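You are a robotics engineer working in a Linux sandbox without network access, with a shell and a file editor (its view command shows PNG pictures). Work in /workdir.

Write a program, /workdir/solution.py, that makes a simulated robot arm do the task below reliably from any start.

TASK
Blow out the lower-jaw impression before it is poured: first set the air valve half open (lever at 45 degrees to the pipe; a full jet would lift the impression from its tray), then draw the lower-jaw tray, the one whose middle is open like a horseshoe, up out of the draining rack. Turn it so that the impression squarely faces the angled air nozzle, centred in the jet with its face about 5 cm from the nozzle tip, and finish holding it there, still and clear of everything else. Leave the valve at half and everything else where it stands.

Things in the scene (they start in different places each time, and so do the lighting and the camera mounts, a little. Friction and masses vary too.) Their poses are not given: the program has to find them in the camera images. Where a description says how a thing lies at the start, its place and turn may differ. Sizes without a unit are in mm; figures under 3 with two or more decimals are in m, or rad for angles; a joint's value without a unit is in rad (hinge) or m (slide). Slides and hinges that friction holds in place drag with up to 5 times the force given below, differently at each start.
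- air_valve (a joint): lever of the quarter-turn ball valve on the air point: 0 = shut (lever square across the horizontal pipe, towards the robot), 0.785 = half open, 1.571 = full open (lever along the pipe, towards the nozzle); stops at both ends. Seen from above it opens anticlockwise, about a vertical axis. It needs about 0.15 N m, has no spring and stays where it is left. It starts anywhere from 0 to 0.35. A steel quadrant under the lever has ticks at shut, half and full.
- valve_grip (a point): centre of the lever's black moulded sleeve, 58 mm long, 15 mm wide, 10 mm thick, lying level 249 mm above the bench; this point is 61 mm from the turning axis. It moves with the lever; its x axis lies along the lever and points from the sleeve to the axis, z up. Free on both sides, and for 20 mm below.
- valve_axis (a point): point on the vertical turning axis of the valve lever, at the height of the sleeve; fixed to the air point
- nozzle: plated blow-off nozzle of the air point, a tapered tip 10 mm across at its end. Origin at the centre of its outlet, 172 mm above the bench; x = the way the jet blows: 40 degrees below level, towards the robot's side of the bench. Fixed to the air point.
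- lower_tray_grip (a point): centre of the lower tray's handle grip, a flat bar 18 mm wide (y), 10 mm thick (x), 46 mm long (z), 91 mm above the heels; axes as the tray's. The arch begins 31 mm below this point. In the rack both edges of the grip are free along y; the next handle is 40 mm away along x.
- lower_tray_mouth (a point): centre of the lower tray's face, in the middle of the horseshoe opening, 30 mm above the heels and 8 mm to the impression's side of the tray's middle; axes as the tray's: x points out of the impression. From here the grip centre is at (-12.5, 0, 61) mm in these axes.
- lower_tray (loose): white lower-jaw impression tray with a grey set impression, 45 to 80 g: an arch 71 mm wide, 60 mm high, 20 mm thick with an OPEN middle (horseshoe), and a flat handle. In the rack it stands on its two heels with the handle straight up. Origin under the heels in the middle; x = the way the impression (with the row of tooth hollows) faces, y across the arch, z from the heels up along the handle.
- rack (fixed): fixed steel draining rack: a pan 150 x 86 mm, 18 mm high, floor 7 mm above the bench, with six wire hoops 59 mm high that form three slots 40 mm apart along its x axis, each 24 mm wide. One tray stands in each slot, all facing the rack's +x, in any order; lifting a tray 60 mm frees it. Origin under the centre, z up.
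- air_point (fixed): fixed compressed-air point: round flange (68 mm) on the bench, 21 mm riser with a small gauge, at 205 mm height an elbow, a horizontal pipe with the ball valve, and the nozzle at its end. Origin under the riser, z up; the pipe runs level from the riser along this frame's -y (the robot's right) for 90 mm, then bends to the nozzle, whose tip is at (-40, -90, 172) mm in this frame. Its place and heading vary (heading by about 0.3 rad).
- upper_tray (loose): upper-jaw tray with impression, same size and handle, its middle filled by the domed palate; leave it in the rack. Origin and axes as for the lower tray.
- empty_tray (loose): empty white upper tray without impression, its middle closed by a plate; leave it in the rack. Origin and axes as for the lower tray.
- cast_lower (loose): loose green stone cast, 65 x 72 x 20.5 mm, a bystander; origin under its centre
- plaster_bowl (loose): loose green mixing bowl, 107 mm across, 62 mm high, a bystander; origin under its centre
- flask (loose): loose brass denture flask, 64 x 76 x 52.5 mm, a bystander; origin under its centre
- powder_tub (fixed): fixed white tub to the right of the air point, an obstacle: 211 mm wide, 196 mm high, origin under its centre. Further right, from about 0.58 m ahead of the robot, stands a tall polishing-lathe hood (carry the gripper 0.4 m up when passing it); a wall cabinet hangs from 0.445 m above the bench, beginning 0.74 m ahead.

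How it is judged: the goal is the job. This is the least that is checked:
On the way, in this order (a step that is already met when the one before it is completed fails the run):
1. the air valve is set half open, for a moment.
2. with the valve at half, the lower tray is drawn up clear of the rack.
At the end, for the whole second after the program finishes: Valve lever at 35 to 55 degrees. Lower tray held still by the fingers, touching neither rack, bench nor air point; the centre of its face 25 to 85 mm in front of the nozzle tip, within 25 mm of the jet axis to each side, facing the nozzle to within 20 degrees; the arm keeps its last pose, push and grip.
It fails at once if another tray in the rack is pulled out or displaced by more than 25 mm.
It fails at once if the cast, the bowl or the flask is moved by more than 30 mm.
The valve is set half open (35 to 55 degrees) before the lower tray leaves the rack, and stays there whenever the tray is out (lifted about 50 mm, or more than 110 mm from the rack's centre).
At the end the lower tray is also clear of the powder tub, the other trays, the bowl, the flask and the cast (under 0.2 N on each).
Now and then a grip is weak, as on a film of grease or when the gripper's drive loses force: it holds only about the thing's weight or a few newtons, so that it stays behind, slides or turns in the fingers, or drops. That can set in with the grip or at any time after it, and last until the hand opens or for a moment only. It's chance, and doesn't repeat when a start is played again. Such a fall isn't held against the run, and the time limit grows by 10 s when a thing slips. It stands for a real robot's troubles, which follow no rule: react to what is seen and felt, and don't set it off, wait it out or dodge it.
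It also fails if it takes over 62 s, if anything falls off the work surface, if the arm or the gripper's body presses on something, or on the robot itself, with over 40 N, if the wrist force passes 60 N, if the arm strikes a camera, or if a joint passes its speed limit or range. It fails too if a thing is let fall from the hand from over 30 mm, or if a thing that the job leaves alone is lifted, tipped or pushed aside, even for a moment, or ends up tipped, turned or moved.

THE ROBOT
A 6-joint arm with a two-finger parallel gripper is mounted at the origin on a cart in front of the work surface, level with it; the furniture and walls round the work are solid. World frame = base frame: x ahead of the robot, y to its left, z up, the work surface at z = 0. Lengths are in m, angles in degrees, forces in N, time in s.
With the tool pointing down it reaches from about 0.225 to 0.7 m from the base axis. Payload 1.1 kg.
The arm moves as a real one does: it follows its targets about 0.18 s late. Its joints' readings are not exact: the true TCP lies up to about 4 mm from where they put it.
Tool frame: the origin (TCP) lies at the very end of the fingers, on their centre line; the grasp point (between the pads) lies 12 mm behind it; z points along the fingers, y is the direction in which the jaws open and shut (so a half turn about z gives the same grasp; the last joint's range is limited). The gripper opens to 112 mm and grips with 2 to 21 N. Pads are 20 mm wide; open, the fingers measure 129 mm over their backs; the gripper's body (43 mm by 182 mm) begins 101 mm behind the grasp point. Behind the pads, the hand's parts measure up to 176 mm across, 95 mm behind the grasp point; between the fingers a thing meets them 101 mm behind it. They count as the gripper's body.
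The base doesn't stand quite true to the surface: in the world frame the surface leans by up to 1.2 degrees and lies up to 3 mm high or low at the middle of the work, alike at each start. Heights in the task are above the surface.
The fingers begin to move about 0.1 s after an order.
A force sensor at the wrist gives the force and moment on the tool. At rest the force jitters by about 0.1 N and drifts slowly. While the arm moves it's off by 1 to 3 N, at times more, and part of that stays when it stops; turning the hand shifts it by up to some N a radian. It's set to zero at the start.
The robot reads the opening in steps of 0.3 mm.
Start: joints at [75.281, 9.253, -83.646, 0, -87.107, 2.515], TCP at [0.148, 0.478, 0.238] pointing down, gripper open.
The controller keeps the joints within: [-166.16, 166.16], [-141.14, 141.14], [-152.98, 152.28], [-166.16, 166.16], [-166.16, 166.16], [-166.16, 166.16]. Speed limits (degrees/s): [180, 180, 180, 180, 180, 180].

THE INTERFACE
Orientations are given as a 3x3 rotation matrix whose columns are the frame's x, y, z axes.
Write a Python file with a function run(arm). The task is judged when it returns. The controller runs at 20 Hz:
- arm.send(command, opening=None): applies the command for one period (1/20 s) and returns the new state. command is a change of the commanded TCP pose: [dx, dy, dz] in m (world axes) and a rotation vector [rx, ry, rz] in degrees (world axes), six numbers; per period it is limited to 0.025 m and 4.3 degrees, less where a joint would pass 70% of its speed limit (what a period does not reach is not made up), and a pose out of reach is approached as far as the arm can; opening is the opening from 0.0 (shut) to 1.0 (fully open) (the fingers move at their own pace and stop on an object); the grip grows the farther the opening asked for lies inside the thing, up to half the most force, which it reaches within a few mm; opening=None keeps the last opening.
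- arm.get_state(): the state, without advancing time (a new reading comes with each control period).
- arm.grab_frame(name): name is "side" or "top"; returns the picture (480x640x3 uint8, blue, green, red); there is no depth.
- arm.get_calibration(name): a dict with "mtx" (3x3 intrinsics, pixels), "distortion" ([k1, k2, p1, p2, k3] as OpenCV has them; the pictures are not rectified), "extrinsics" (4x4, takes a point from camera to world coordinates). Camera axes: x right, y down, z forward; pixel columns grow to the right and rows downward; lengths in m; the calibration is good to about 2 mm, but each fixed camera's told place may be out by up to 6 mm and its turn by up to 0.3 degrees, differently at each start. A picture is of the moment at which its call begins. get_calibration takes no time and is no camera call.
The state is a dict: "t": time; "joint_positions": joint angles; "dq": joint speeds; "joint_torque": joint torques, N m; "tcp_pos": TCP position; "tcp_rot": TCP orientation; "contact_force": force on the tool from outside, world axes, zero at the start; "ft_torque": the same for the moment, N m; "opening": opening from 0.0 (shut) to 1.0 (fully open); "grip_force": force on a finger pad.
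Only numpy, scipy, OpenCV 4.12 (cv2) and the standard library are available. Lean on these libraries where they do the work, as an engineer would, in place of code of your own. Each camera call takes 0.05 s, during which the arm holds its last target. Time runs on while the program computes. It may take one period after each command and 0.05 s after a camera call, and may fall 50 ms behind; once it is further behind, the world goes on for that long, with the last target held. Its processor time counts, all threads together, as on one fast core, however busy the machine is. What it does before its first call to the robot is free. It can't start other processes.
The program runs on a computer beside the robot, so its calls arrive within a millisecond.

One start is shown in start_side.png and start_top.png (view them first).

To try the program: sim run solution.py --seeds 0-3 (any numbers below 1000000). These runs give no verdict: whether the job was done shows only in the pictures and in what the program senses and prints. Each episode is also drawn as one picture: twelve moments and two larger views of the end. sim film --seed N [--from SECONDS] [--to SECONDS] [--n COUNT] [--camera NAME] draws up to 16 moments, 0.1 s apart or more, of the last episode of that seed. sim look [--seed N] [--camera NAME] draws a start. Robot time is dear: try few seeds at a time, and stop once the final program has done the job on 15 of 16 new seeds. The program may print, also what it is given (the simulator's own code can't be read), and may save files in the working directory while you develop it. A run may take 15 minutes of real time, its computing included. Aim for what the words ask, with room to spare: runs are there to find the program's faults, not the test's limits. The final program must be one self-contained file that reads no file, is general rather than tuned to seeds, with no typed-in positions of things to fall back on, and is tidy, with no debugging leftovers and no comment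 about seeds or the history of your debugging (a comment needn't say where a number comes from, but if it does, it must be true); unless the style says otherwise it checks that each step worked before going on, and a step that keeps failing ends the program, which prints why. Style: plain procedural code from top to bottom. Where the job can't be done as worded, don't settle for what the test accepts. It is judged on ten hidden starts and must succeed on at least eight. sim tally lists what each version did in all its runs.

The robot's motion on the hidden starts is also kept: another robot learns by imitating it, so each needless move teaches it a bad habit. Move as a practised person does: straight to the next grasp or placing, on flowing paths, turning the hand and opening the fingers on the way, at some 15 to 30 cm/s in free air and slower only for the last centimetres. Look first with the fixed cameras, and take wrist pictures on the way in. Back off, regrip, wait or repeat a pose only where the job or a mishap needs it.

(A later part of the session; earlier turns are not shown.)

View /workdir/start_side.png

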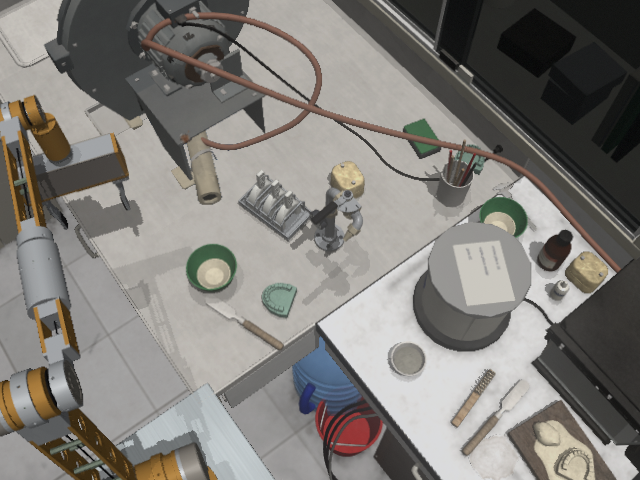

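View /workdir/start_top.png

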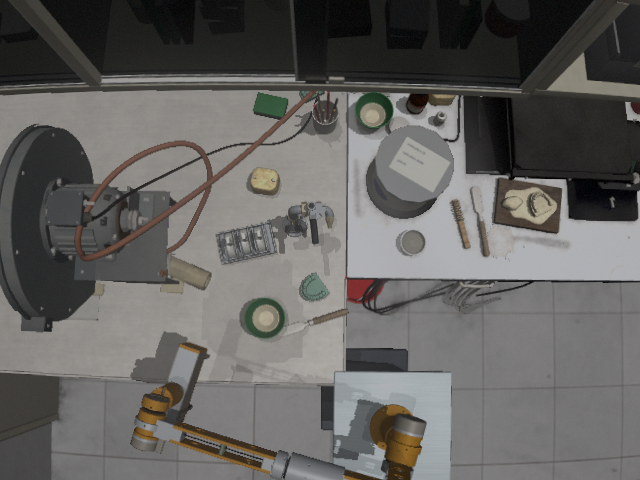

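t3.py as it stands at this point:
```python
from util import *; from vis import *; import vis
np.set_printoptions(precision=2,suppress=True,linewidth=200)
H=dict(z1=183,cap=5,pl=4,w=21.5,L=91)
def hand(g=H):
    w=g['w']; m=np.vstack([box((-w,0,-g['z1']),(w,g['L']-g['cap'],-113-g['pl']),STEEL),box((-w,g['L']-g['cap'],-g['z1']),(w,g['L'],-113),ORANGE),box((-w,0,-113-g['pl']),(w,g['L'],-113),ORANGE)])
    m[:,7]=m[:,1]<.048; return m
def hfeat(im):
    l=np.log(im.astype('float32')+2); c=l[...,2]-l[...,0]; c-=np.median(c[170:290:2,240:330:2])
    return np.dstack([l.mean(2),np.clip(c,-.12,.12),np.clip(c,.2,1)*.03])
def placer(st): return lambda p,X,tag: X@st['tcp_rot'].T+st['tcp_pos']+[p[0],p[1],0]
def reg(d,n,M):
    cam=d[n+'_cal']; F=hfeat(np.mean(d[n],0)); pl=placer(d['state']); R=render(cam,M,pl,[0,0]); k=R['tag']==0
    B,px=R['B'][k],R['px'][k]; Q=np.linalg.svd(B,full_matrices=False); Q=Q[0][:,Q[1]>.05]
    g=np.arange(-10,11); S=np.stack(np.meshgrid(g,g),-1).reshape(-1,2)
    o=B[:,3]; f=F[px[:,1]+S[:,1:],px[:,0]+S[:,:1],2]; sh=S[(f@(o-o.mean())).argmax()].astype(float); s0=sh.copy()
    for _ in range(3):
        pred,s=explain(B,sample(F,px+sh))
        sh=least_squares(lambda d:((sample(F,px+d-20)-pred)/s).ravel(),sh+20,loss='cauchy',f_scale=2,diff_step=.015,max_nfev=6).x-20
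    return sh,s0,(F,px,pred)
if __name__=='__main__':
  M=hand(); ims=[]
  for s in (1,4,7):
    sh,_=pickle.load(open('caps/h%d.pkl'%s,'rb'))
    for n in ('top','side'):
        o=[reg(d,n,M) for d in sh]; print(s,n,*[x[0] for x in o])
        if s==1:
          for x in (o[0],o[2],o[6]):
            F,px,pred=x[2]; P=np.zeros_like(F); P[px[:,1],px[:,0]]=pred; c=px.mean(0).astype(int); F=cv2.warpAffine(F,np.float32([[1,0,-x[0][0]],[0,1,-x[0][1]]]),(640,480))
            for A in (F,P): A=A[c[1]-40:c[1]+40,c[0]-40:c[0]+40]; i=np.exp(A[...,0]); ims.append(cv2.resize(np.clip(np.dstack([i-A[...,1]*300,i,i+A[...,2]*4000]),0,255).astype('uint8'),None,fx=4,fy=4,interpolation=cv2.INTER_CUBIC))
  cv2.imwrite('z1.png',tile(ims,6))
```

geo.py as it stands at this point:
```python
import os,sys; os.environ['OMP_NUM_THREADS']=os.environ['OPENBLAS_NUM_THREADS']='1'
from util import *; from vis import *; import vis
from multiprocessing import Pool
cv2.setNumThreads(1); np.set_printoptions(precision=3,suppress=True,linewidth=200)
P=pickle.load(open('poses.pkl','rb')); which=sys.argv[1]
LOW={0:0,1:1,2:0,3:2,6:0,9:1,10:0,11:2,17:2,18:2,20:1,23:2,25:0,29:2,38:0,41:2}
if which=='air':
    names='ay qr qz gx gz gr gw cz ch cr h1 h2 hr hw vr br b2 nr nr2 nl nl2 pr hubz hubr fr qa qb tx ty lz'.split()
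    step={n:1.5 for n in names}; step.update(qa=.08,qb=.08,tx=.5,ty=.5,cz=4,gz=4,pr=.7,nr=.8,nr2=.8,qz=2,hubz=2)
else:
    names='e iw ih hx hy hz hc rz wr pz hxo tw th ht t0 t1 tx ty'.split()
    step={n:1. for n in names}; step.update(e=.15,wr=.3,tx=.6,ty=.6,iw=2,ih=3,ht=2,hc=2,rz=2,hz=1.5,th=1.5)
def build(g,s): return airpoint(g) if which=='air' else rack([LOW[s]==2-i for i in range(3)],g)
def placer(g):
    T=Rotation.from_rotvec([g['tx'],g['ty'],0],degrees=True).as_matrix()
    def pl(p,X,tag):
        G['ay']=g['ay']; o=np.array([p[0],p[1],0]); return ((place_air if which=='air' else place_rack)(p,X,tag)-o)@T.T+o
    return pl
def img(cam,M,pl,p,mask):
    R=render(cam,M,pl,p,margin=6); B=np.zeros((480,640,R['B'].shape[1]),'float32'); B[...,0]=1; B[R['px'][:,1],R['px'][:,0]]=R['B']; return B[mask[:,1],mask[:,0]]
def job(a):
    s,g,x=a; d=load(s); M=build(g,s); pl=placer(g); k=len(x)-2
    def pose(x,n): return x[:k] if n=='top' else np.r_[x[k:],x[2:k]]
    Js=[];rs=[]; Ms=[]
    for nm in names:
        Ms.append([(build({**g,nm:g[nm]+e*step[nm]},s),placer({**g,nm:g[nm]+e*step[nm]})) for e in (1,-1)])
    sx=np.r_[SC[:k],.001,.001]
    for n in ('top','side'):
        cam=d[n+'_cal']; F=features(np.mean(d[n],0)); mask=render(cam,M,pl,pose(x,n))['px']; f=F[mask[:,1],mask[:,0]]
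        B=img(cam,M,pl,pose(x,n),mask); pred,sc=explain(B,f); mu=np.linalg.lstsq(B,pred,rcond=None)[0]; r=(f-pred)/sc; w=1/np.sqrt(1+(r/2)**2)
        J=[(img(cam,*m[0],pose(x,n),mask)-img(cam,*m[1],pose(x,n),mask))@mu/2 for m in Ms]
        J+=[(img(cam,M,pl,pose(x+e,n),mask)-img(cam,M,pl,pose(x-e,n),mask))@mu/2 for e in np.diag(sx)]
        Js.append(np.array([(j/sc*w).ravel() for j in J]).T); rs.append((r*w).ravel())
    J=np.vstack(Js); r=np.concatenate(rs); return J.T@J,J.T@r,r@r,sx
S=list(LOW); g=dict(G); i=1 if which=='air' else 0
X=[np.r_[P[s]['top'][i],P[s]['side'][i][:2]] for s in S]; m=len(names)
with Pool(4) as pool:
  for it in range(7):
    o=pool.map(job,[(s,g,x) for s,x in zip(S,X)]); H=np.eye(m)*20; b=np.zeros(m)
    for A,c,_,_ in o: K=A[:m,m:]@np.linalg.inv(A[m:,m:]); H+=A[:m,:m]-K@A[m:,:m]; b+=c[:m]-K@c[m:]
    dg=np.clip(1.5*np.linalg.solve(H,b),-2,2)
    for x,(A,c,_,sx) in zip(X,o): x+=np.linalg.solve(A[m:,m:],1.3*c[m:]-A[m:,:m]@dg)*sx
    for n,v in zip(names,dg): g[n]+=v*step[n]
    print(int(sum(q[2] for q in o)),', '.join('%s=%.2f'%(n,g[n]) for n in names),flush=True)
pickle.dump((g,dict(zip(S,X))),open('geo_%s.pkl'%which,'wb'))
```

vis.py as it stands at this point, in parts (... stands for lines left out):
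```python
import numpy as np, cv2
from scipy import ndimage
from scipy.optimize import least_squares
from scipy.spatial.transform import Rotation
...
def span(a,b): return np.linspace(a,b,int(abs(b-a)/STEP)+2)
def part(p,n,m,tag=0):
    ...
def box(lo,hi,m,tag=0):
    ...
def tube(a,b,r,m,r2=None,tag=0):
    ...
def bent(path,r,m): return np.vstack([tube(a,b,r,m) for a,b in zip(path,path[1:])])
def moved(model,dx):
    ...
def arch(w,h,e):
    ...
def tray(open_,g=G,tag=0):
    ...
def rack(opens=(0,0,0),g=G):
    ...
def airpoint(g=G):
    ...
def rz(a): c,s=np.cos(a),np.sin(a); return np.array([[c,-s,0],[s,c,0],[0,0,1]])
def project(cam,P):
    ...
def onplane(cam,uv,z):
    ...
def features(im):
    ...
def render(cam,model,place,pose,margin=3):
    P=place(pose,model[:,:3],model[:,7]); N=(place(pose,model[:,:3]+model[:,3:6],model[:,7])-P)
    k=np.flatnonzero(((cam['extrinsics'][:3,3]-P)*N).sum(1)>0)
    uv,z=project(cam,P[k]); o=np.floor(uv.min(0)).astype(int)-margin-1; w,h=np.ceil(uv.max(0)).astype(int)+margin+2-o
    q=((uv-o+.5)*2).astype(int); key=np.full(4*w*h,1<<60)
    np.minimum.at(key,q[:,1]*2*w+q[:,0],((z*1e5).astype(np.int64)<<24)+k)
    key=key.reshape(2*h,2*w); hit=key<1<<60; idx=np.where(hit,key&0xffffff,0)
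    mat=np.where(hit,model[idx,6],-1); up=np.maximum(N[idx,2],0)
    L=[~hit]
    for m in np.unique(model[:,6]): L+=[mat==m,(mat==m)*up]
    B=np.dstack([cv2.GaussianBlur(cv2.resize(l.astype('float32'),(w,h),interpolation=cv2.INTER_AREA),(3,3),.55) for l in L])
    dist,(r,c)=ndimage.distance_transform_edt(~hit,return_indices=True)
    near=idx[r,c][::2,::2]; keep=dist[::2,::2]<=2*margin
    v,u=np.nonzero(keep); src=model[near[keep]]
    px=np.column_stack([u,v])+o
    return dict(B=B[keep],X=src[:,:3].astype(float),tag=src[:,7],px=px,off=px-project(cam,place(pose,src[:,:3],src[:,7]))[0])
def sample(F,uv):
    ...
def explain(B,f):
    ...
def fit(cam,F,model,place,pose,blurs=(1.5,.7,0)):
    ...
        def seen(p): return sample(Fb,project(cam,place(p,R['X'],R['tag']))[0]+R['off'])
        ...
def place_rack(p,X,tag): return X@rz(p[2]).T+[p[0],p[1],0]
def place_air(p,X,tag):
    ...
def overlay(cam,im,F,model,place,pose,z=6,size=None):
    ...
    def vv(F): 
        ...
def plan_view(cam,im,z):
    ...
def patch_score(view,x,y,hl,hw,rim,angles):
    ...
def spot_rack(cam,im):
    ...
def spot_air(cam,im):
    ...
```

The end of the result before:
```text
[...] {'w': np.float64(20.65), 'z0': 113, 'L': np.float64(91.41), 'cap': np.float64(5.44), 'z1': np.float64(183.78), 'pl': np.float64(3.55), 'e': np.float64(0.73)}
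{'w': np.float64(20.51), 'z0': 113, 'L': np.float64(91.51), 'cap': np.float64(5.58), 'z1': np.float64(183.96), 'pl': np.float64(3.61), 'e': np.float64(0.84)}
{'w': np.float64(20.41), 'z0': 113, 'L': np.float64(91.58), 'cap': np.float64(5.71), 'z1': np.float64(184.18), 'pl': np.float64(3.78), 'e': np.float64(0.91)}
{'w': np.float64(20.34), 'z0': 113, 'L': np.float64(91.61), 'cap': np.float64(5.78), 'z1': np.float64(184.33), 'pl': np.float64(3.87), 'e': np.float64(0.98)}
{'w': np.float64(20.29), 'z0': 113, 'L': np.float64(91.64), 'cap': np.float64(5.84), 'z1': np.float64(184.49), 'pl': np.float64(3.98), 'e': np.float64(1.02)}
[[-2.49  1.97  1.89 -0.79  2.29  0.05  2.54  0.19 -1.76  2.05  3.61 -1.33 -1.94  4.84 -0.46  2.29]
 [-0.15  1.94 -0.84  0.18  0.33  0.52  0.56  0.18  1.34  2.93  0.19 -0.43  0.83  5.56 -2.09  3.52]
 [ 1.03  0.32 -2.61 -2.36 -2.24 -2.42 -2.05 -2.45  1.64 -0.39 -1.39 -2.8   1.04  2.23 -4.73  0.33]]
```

```bash
cd /workdir; cat > t5.py <<'E'
from t3 import *
M=hand(dict(z1=185,cap=6,pl=4,w=21,L=91.3)); P=pickle.load(open('poses.pkl','rb')); O=[];D=[]
def shifted(cam,sh): c=dict(cam); c['mtx']=cam['mtx'].copy(); c['mtx'][:2,2]+=sh; return c
for s in range(48):
    d=load(s); o=[reg(d,n,M)[0] for n in ('top','side')]; O.append(np.r_[o[0],o[1]]); q=[]
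    for n,sh in zip(('top','side'),o):
        cam=d[n+'_cal']; p=np.r_[P[s][n][0][:2],.0]+[0,0,.03]; q.append([p,onplane(shifted(cam,sh),project(cam,p)[0],.03)[0]])
    q=np.array(q); D.append(((q[1]-q[0])[:,:2]*1e3).ravel())
O=np.array(O);D=np.array(D); print(O.mean(0),O.std(0),abs(O).max(0)); print(D.mean(0),D.std(0)); print(D[:,2:].T)
E
python3 t5.py
```

```text
[ 0.45  0.39 -0.52 -1.56] [1.91 1.81 1.94 2.07] [3.83 4.05 4.62 5.79]
[-0.71 -1.92 -3.28 -7.04] [6.43 6.79 2.03 4.79]
[[ -3.02  -5.72  -3.56  -3.44  -2.4    0.03  -6.48  -3.88  -2.85   0.51  -3.33  -4.65  -1.63  -4.24  -2.41  -2.08  -4.18  -2.38  -1.23  -2.37  -2.92  -3.54  -5.98  -1.47  -1.68  -3.13  -2.17  -3.33
   -4.96  -2.95  -6.02  -1.52  -6.35  -3.93  -7.29  -5.18  -2.7   -1.94  -4.63  -6.74  -5.44  -2.6   -2.32  -6.28  -1.97   3.73  -2.4   -2.36]
 [ -3.92  -6.79  -4.26  -5.41  -3.52  -6.39  -9.78  -9.14  -5.83  -3.24  -9.    -6.49  -6.68  -8.34  -1.59  -5.85  -6.97  -4.05  -8.15  -2.95  -4.71  -3.68  -7.31  -4.12  -2.32  -9.14  -2.87  -8.4
   -5.09  -8.05 -10.62  -7.82  -7.43  -2.31  -9.66  -5.57  -9.14  -6.29  -7.57  -6.81  -9.42  -8.01  -7.32  -7.63  -8.75 -35.79  -9.81  -4.14]]
```

```bash
cd /workdir; cat > t6.py <<'E'
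from t3 import *
M=hand(dict(z1=185,cap=6,pl=4,w=21,L=91.3)); ims=[]
for s in (1,4):
  sh,_=pickle.load(open('caps/h%d.pkl'%s,'rb'))
  for i,n in ((6,'top'),(6,'side'),(2,'side'),(0,'side')):
    d=sh[i]; o=reg(d,n,M)[0]; st=d['state']; h=st['opening']*.056
    X=np.array([[x,y,z] for y in(-h,h) for x,z in ((-.01,0),(.01,0),(-.01,-.024),(.01,-.024))]); uv=project(d[n+'_cal'],X@st['tcp_rot'].T+st['tcp_pos'])[0]+o
    c=uv.mean(0).astype(int)-[30,35]; im=cv2.resize(d[n][0][c[1]:c[1]+60,c[0]:c[0]+60],None,fx=8,fy=8,interpolation=cv2.INTER_CUBIC)
    for p in uv: cv2.circle(im,tuple(((p-c+.5)*8).astype(int)),3,(0,0,255),-1)
    ims.append(im)
cv2.imwrite('z1.png',tile(ims,4))
E
python3 t6.py
```

View /workdir/z1.png

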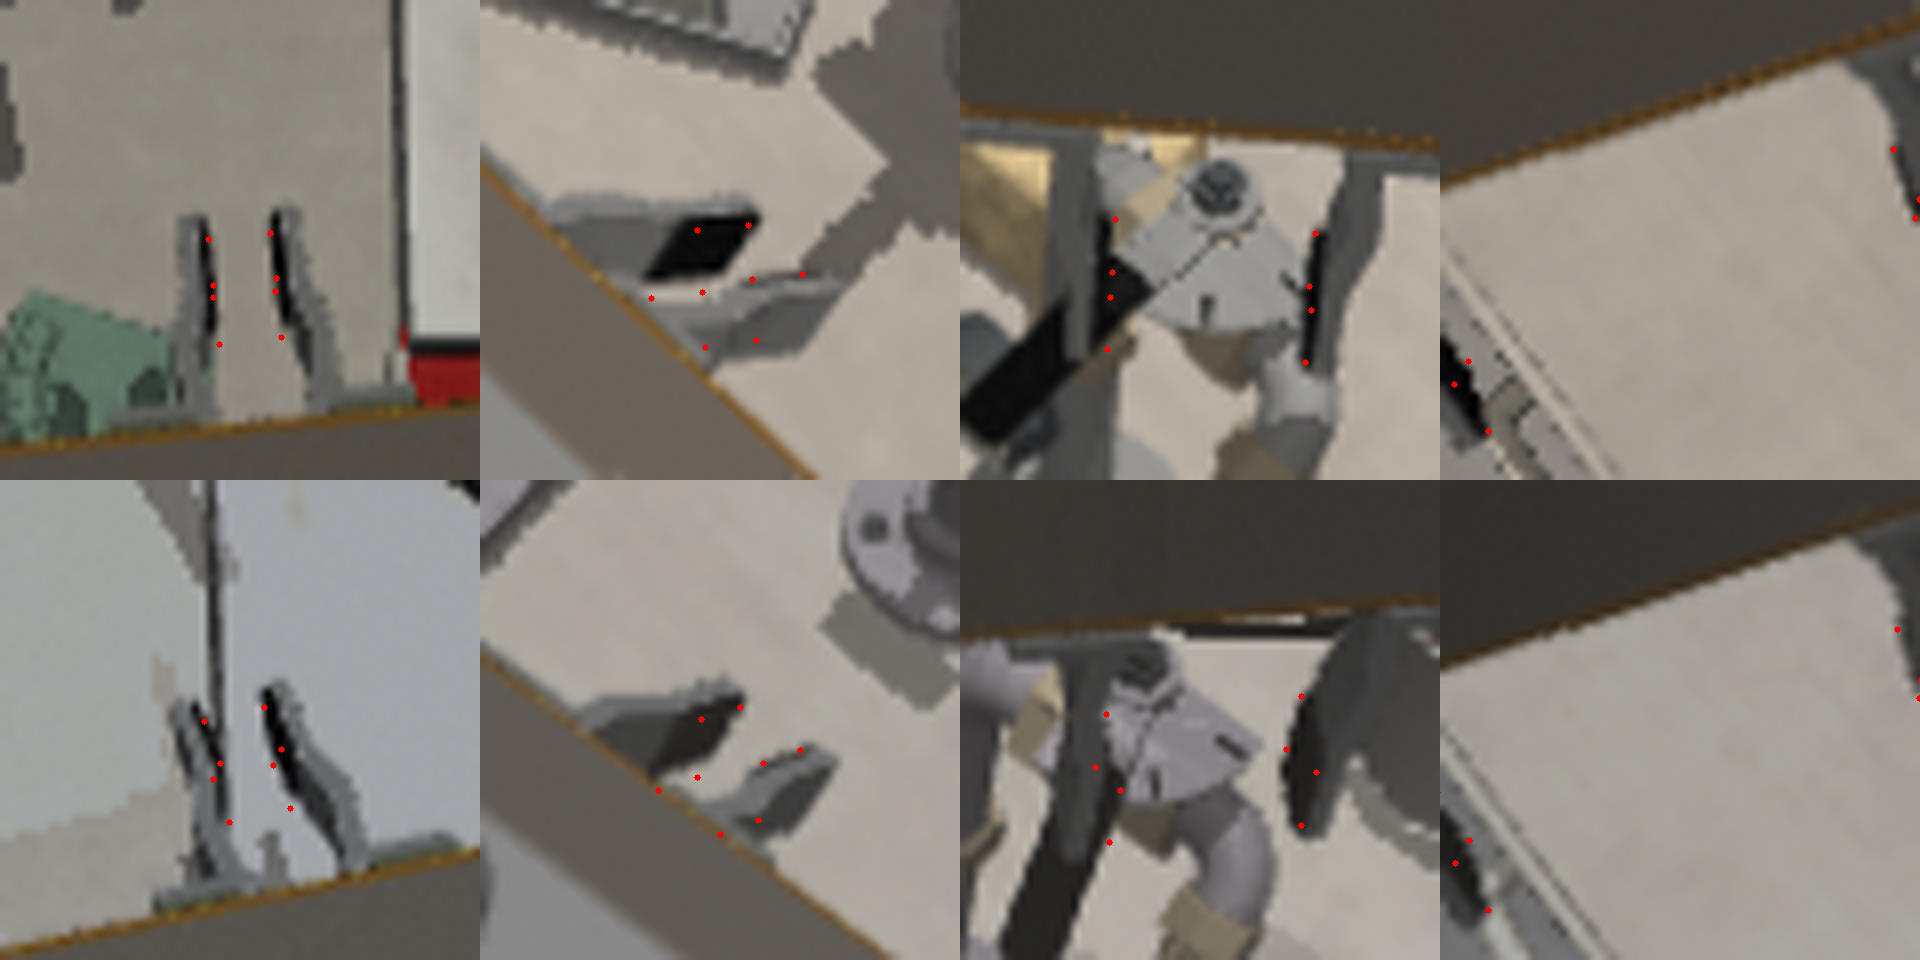

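```bash
cd /workdir; sed -i "s/-113-g\['pl'\]/-g['z0']-g['pl']/g; s/,-113),ORANGE/,-g['z0']),ORANGE/g; s/H=dict(.*/H=dict(z0=121,z1=193,cap=6,pl=4,w=21,L=91.3)/" t3.py; sed -i 's/hand(dict(z1=185,cap=6,pl=4,w=21,L=91.3))/hand()/' t5.py t6.py; python3 t3.py; python3 t5.py; python3 t6.py
```

View /workdir/z1.png

```text
1 top [-0.81  2.15] [-1.82  3.24] [-1.56  3.34] [-0.51  1.37] [-0.6   1.31] [-0.6  1.3] [-2.63  2.71]
1 side [3.38 2.16] [2.25 2.56] [2.3  3.26] [4.57 2.26] [3.57 2.3 ] [3.59 2.19] [2.25 2.42]
4 top [1.21 2.13] [1.18 4.38] [1.51 4.52] [3.19 2.35] [2.26 2.34] [2.21 2.36] [0.17 4.18]
4 side [0.53 3.18] [0.08 3.4 ] [0.07 3.22] [1.49 2.55] [0.28 2.26] [0.37 2.42] [-0.42  3.28]
7 top [2.25 0.25] [1.33 0.48] [2.2  1.38] [1.59 0.17] [ 2.25 -0.57] [ 1.47 -0.54] [1.16 0.19]
7 side [-1.46  0.49] [-2.64  0.39] [-2.63  0.36] [-0.89  0.16] [-0.83  0.18] [-0.86  0.21] [-1.75  0.37]
[1.29 0.3  0.58 0.99] [1.94 1.81 1.91 2.09] [4.5  4.04 4.52 5.21]
[-0.71 -1.92 -0.98 -2.54] [6.43 6.79 1.95 4.93]
[[ -0.9   -3.07  -1.86  -1.52   0.27   2.37  -2.81  -1.86  -1.08   2.98  -0.85  -2.08   0.22  -1.36   0.06  -0.42  -1.95   1.07   1.36  -0.53  -1.13  -1.35  -3.33   1.35  -0.28  -0.38   0.24  -1.69
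   -2.33  -0.93  -3.3    1.16  -4.48  -2.14  -5.39  -2.48  -0.28   0.12  -1.88  -3.37  -3.33  -0.55   0.37  -4.05  -0.11   5.49  -0.53  -0.52]
 [ -0.65  -2.05  -1.21  -2.09   1.35  -1.47  -4.04  -5.35  -2.09   1.78  -4.46  -1.61  -0.98  -1.87   3.31  -2.03  -2.29  -0.39  -3.62   0.28  -1.33   2.01  -2.58   1.75   1.53  -4.17   2.05  -5.21
   -0.44  -2.11  -5.92  -3.11  -2.07   1.33  -4.22  -0.65  -3.57  -2.65  -2.75  -1.21  -5.78  -3.62  -2.57  -3.01  -5.5  -32.34  -6.53   0.32]]
```

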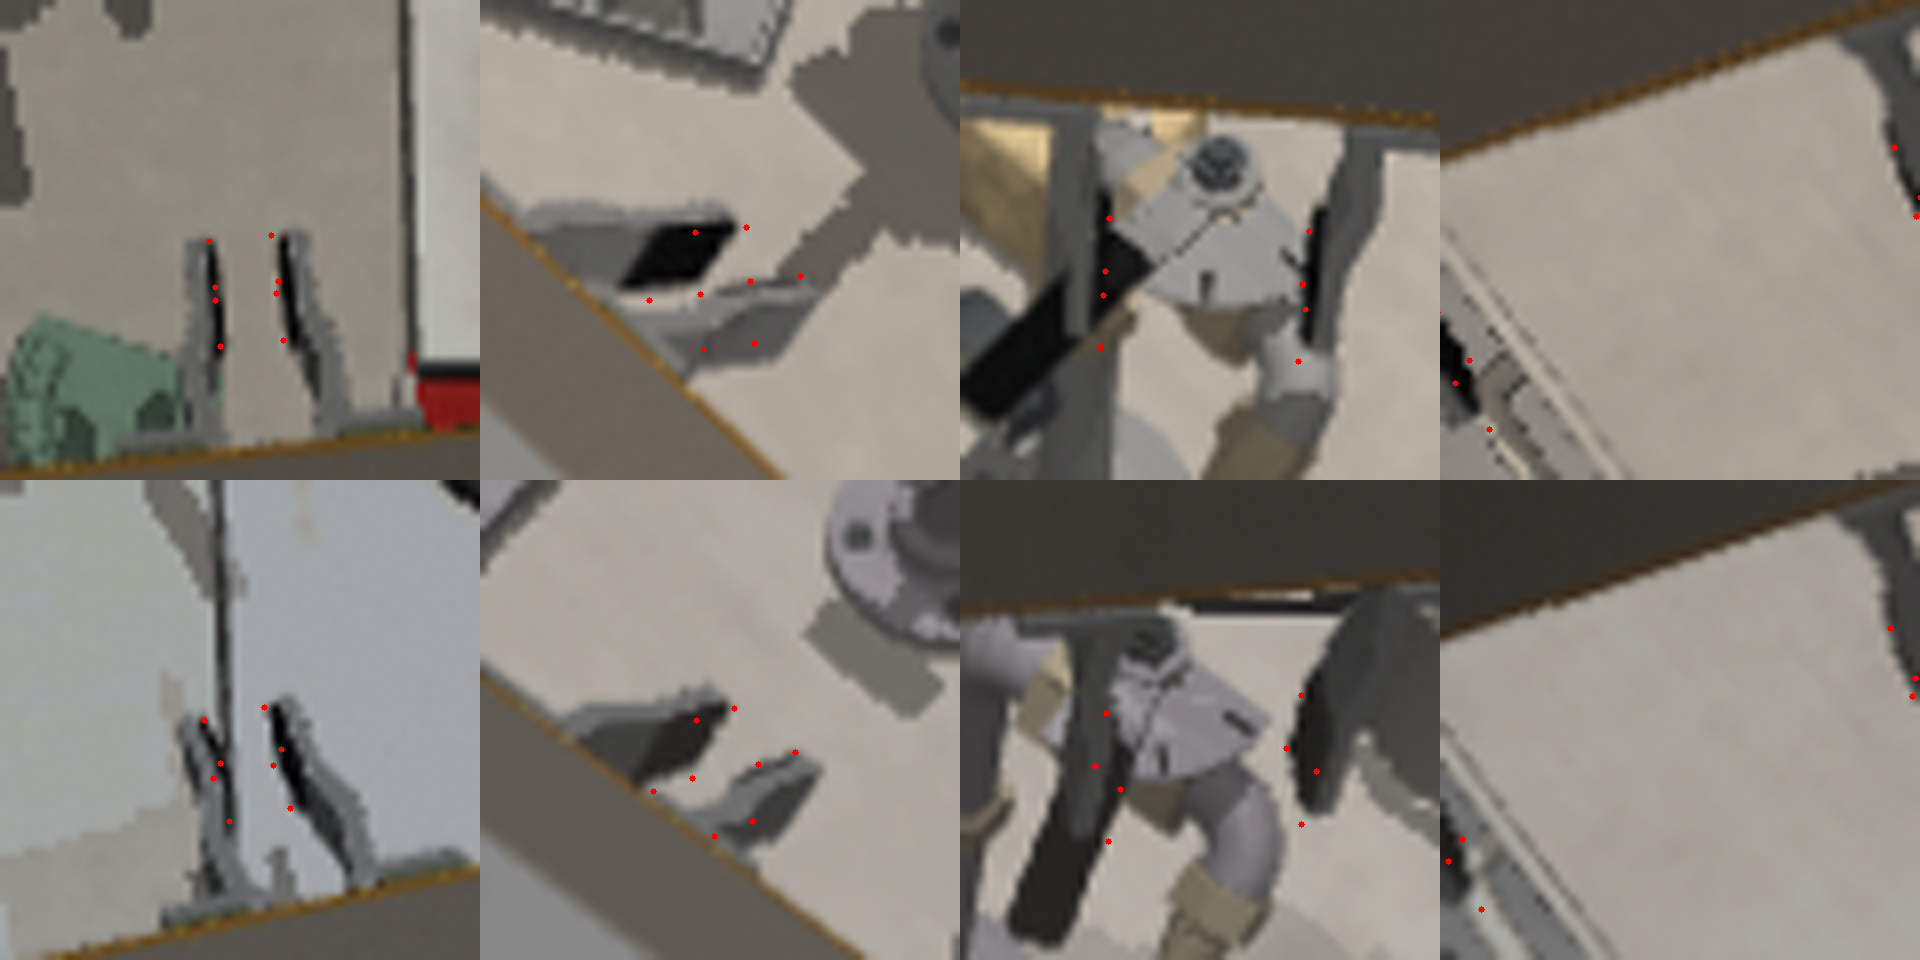

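```bash
cd /workdir; cat > touch.py <<'E'
import numpy as np, pickle
from scipy.spatial.transform import Rotation as Ro
def rot(q): return Ro.from_euler('ZY',[q[3],-q[4]]).as_matrix()@np.diag([1,-1,-1])
def run(arm):
    P=pickle.load(open('/workdir/poses.pkl','rb')); s=7
    r=(P[s]['top'][0]+P[s]['side'][0])/2; a=(P[s]['top'][1]+P[s]['side'][1])/2
    q=np.r_[.148,.478,.238,np.radians(72.766),0]
    def step(p):
        nonlocal q
        st=arm.send(np.r_[p[:3]-q[:3],Ro.from_matrix(rot(p)@rot(q).T).as_rotvec(degrees=True)],0.0); q=np.array(p); return st
    def go(g,T,w=0):
        n=int(T*20); q0=q.copy()
        for i in range(1,n+1+w): u=min(i/n,1); st=step(q0+(np.array(g)-q0)*u*u*(3-2*u))
    def touch(x,y,z,h,T,up):
        go([x,y,up,h,0],T); go([x,y,z+.008,h,0],1,8); f0=np.mean([step(q)['contact_force'][2] for _ in range(4)]); L=[]
        for i in range(70):
            st=step(q-[0,0,.0004,0,0]); L.append((st['tcp_pos'][2],st['contact_force'][2]-f0))
            if L[-1][1]>3: break
        print(x,y,z,(np.array(L[-5:])*[1e3,1]).round(1).tolist()); go([x,y,up,h,0],.9)
    h=a[2]+a[3]
    touch(a[0]-.05*np.cos(h),a[1]-.05*np.sin(h),.254,h,2.2,.3)
    go([.43,.22,.28,h,0],1)
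    touch(.44,.25,0,h,.8,.1); touch(.44,.45,0,1.5,1.2,.1);  touch(.27,.48,0,1.5,1.2,.1); go([.44,.3,.22,.5,0],1.5); touch(.60,.28,0,1.57,1.5,.3)
E
sim run touch.py --seeds 7
```

```text
seed 7: stopped at 12.64 s: joint 6 passed its speed limit (12.64 s)
  peaks (forces smoothed over 0.04 s; joint_speed as a share of its limit): {'wrist_N': 19.39, 'joint_speed': 1.42}
  printed:
    0.5158667550200613 0.16456976257120565 0.254 [[254.3, 0.7], [254.3, 1.5], [254.3, 1.9], [254.3, 2.4], [254.2, 3.2]]
    0.44 0.25 0 [[-4.2, 0.2], [-4.6, 0.1], [-5.0, 0.5], [-5.0, 1.7], [-5.0, 3.8]]
seed 7 drawn, picture: /workdir/pics/film_53_7.png
1 run
```

```bash
cd /workdir; python3 - <<'E'
s=open('touch.py').read()
s=s[:s.index("    h=a[2]+a[3]")]+"""    touch(.27,.50,0,1.3,1,.2); touch(.42,.47,0,1.8,1.2,.2); touch(.53,.29,0,1.57,1.5,.2)
"""
s=s.replace("go([x,y,z+.008,h,0],1,8)","go([x,y,z+.004,h,0],1.5,8)").replace("go([x,y,up,h,0],.9)","go([x,y,up,h,0],1.3)").replace("touch(.53,.29,0,1.57,1.5,.2)","touch(.47,.29,0,1.57,1.5,.2)")
open('touch.py','w').write(s)
E
sim run touch.py --seeds 7
```

```text
seed 7: ran (20.6 s)
  peaks (forces smoothed over 0.04 s; joint_speed as a share of its limit): {'wrist_N': 6.3, 'joint_speed': 0.29}
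  printed:
    0.27 0.5 0 [[-8.2, 0.1], [-8.6, 0.2], [-8.7, 1.6], [-8.7, 2.6], [-8.7, 3.5]]
    0.42 0.47 0 [[-7.8, -0.0], [-7.9, -0.1], [-8.0, 1.4], [-8.0, 2.4], [-8.0, 3.4]]
    0.47 0.29 0 [[-5.0, -0.0], [-5.4, -0.4], [-5.5, 1.7], [-5.5, 2.9], [-5.5, 4.3]]
seed 7 drawn, picture: /workdir/pics/film_54_7.png
1 run
```

```bash
cd /workdir; sed -i "s/H=dict(.*/H=dict(z0=118.5,z1=190.5,cap=6,pl=4,w=21,L=90.8)/" t3.py; cat > t7.py <<'E'
from t3 import *
g,X=pickle.load(open('geo_air.pkl','rb')); G.update(g); gr,XR=pickle.load(open('geo_rack.pkl','rb'))
T=Rotation.from_rotvec([-.78,-.15,0],degrees=True).as_matrix()
def surf(x,y): return -.005+.0025*(x-.44)-.0136*(y-.25)
def pl(p,X,tag): o=np.array([p[0],p[1],0]); return (place_air(p,X,tag)-o)@T.T+o+[0,0,surf(*p[:2])]
def shifted(cam,sh): c=dict(cam); c['mtx']=cam['mtx'].copy(); c['mtx'][:2,2]+=sh; return c
M=hand(); ims=[]
for lz in (243.6,249):
  AP=airpoint({**g,'lz':lz}); D=[]
  for s in list(X)[:8]:
    d=load(s); o=[]
    for n in ('top','side'):
        cam=shifted(d[n+'_cal'],reg(d,n,M)[0]); im=np.mean(d[n],0); F=features(im)
        p,c=fit(cam,F,AP,pl,o[0][:4] if o else X[s][:4]); o.append(np.r_[p,c])
        if s in (0,6) : ims.append(overlay(cam,im,F,AP,pl,p,6,(38,45)))
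    D.append(np.r_[(o[1]-o[0])[:4]*[1e3,1e3,57,57],o[0][4],o[1][4]])
  print(lz,np.mean(D,0),np.std(D,0))
cv2.imwrite('z1.png',np.hstack([np.vstack(ims[:4:1])[:1620],np.vstack(ims[4:])[:1620]]))
E
python3 t7.py
```

View /workdir/z1.png

```text
243.6 [-0.94  0.66 -0.86  0.97  1.14  1.12] [1.75 2.01 0.32 1.06 0.13 0.26]
249 [-0.93  0.61 -0.59  1.46  1.12  1.12] [1.77 1.93 0.62 1.18 0.11 0.26]
```

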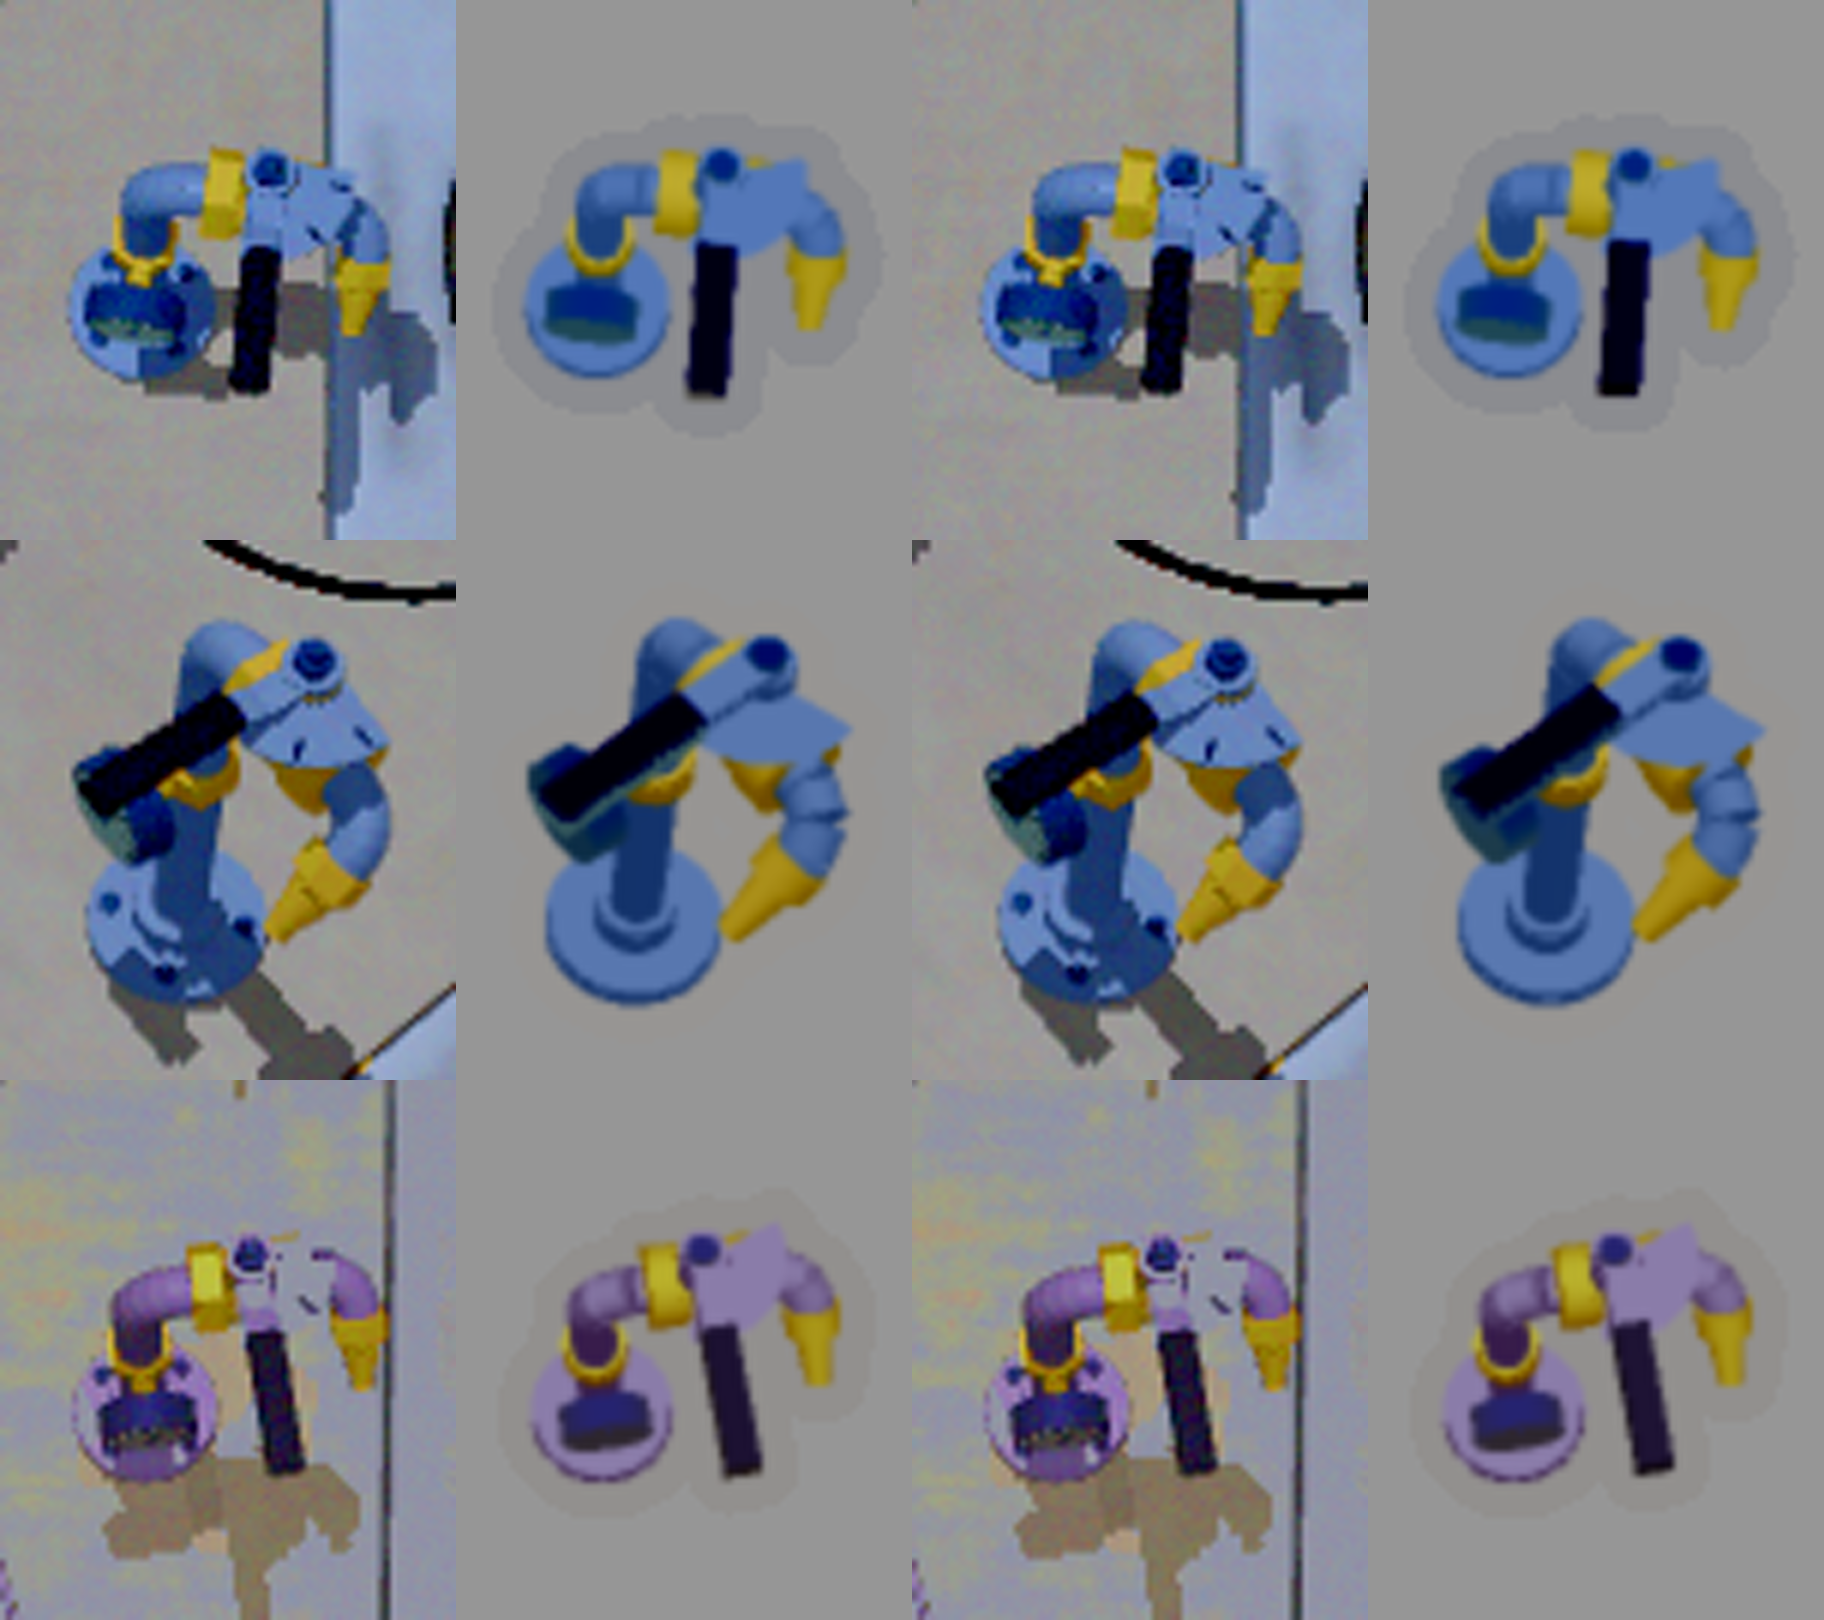

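```bash
cd /workdir; sed -e "s/ qa qb tx ty lz'/ qa qb lz'/; s/^S=list(LOW); g=dict(G);/G.update(pickle.load(open('geo_air.pkl','rb'))[0]); G.update(tx=-.78,ty=-.15,lz=247,ay=-47.8); S=list(LOW)[:12]; g=dict(G);/; s/range(7)/range(5)/; s/geo_%s.pkl/geo2_%s.pkl/" geo.py > geo2.py
sed -i 's/for m in np.unique(model\[:,6\]): L+=\[mat==m,(mat==m)\*up\]/for m in np.unique(model[:,6]): L+=[mat==m,(mat==m)*up*(m!=BLACK)]/' vis.py
python3 geo2.py air | tail -2
cat > t8.py <<'E'
from t3 import *
gr,XR=pickle.load(open('geo_rack.pkl','rb')); P=pickle.load(open('poses.pkl','rb'))
T=Rotation.from_rotvec([-.9,-.25,0],degrees=True).as_matrix()
def pl(p,X,tag): return X@(T@rz(p[2])).T+[p[0],p[1],0]
RK=rack((0,0,0),gr); ims=[]
for s in range(48):
    d=load(s); cam=d['side_cal']; im=np.mean(d['side'],0); F=features(im); p=P[s]['side'][0].copy()
    if s==45: p[1]+=.028
    p,c=fit(cam,F,RK,pl,p,(1.5,.7,0)); R=render(cam,RK,pl,p); f=F[R['px'][:,1],R['px'][:,0]]; B=R['B']
    a=f[(B[:,1]>.9)&(B[:,2]>.5)]; b=f[(B[:,3]>.9)&(B[:,4]<.3)]; a,b=np.median(a[:,1:],0),np.median(b[:,1:],0); w=(a-b)/((a-b)@(a-b))
    row=[]
    for x in (.04,0,-.04):
        Y,Z=np.meshgrid(np.arange(-40,40)*.001,np.arange(66,-4,-1)*.001); uv=project(cam,pl(p,np.stack([0*Y+x-.0085,-Y,Z+.007],-1),0))[0].astype('float32')
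        v=cv2.remap(F,uv,None,cv2.INTER_LINEAR); row.append(np.vstack([np.clip(220-(v[...,1:]-b)@w*160,0,255),np.clip(230+v[...,0]*200,0,255)]))
    im=np.hstack(row).astype('uint8'); im=cv2.copyMakeBorder(im,0,8,0,12,0); cv2.putText(im,'%d %.3f'%(s,np.linalg.norm(a-b)),(0,12),0,.4,0); ims.append(im)
cv2.imwrite('z1.png',cv2.resize(tile(ims,6),None,fx=1.3,fy=1.3))
E
python3 t8.py
```

View /workdir/z1.png

```text
94839 ay=-46.54, qr=33.73, qz=235.44, gx=-33.57, gz=122.24, gr=19.14, gw=7.21, cz=119.07, ch=6.80, cr=13.70, h1=-30.40, h2=-63.07, hr=16.90, hw=6.48, vr=15.57, br=18.96, b2=15.47, nr=9.32, nr2=7.94, nl=23.26, nl2=10.77, pr=9.60, hubz=242.81, hubr=9.42, fr=32.89, qa=-0.27, qb=1.91, lz=247.71
94604 ay=-46.83, qr=33.61, qz=235.80, gx=-33.55, gz=122.20, gr=19.17, gw=7.17, cz=119.11, ch=6.86, cr=13.68, h1=-30.40, h2=-63.24, hr=16.84, hw=6.51, vr=15.42, br=18.66, b2=15.34, nr=9.32, nr2=7.95, nl=23.43, nl2=10.69, pr=9.56, hubz=244.07, hubr=9.32, fr=32.86, qa=-0.28, qb=1.90, lz=247.72
```

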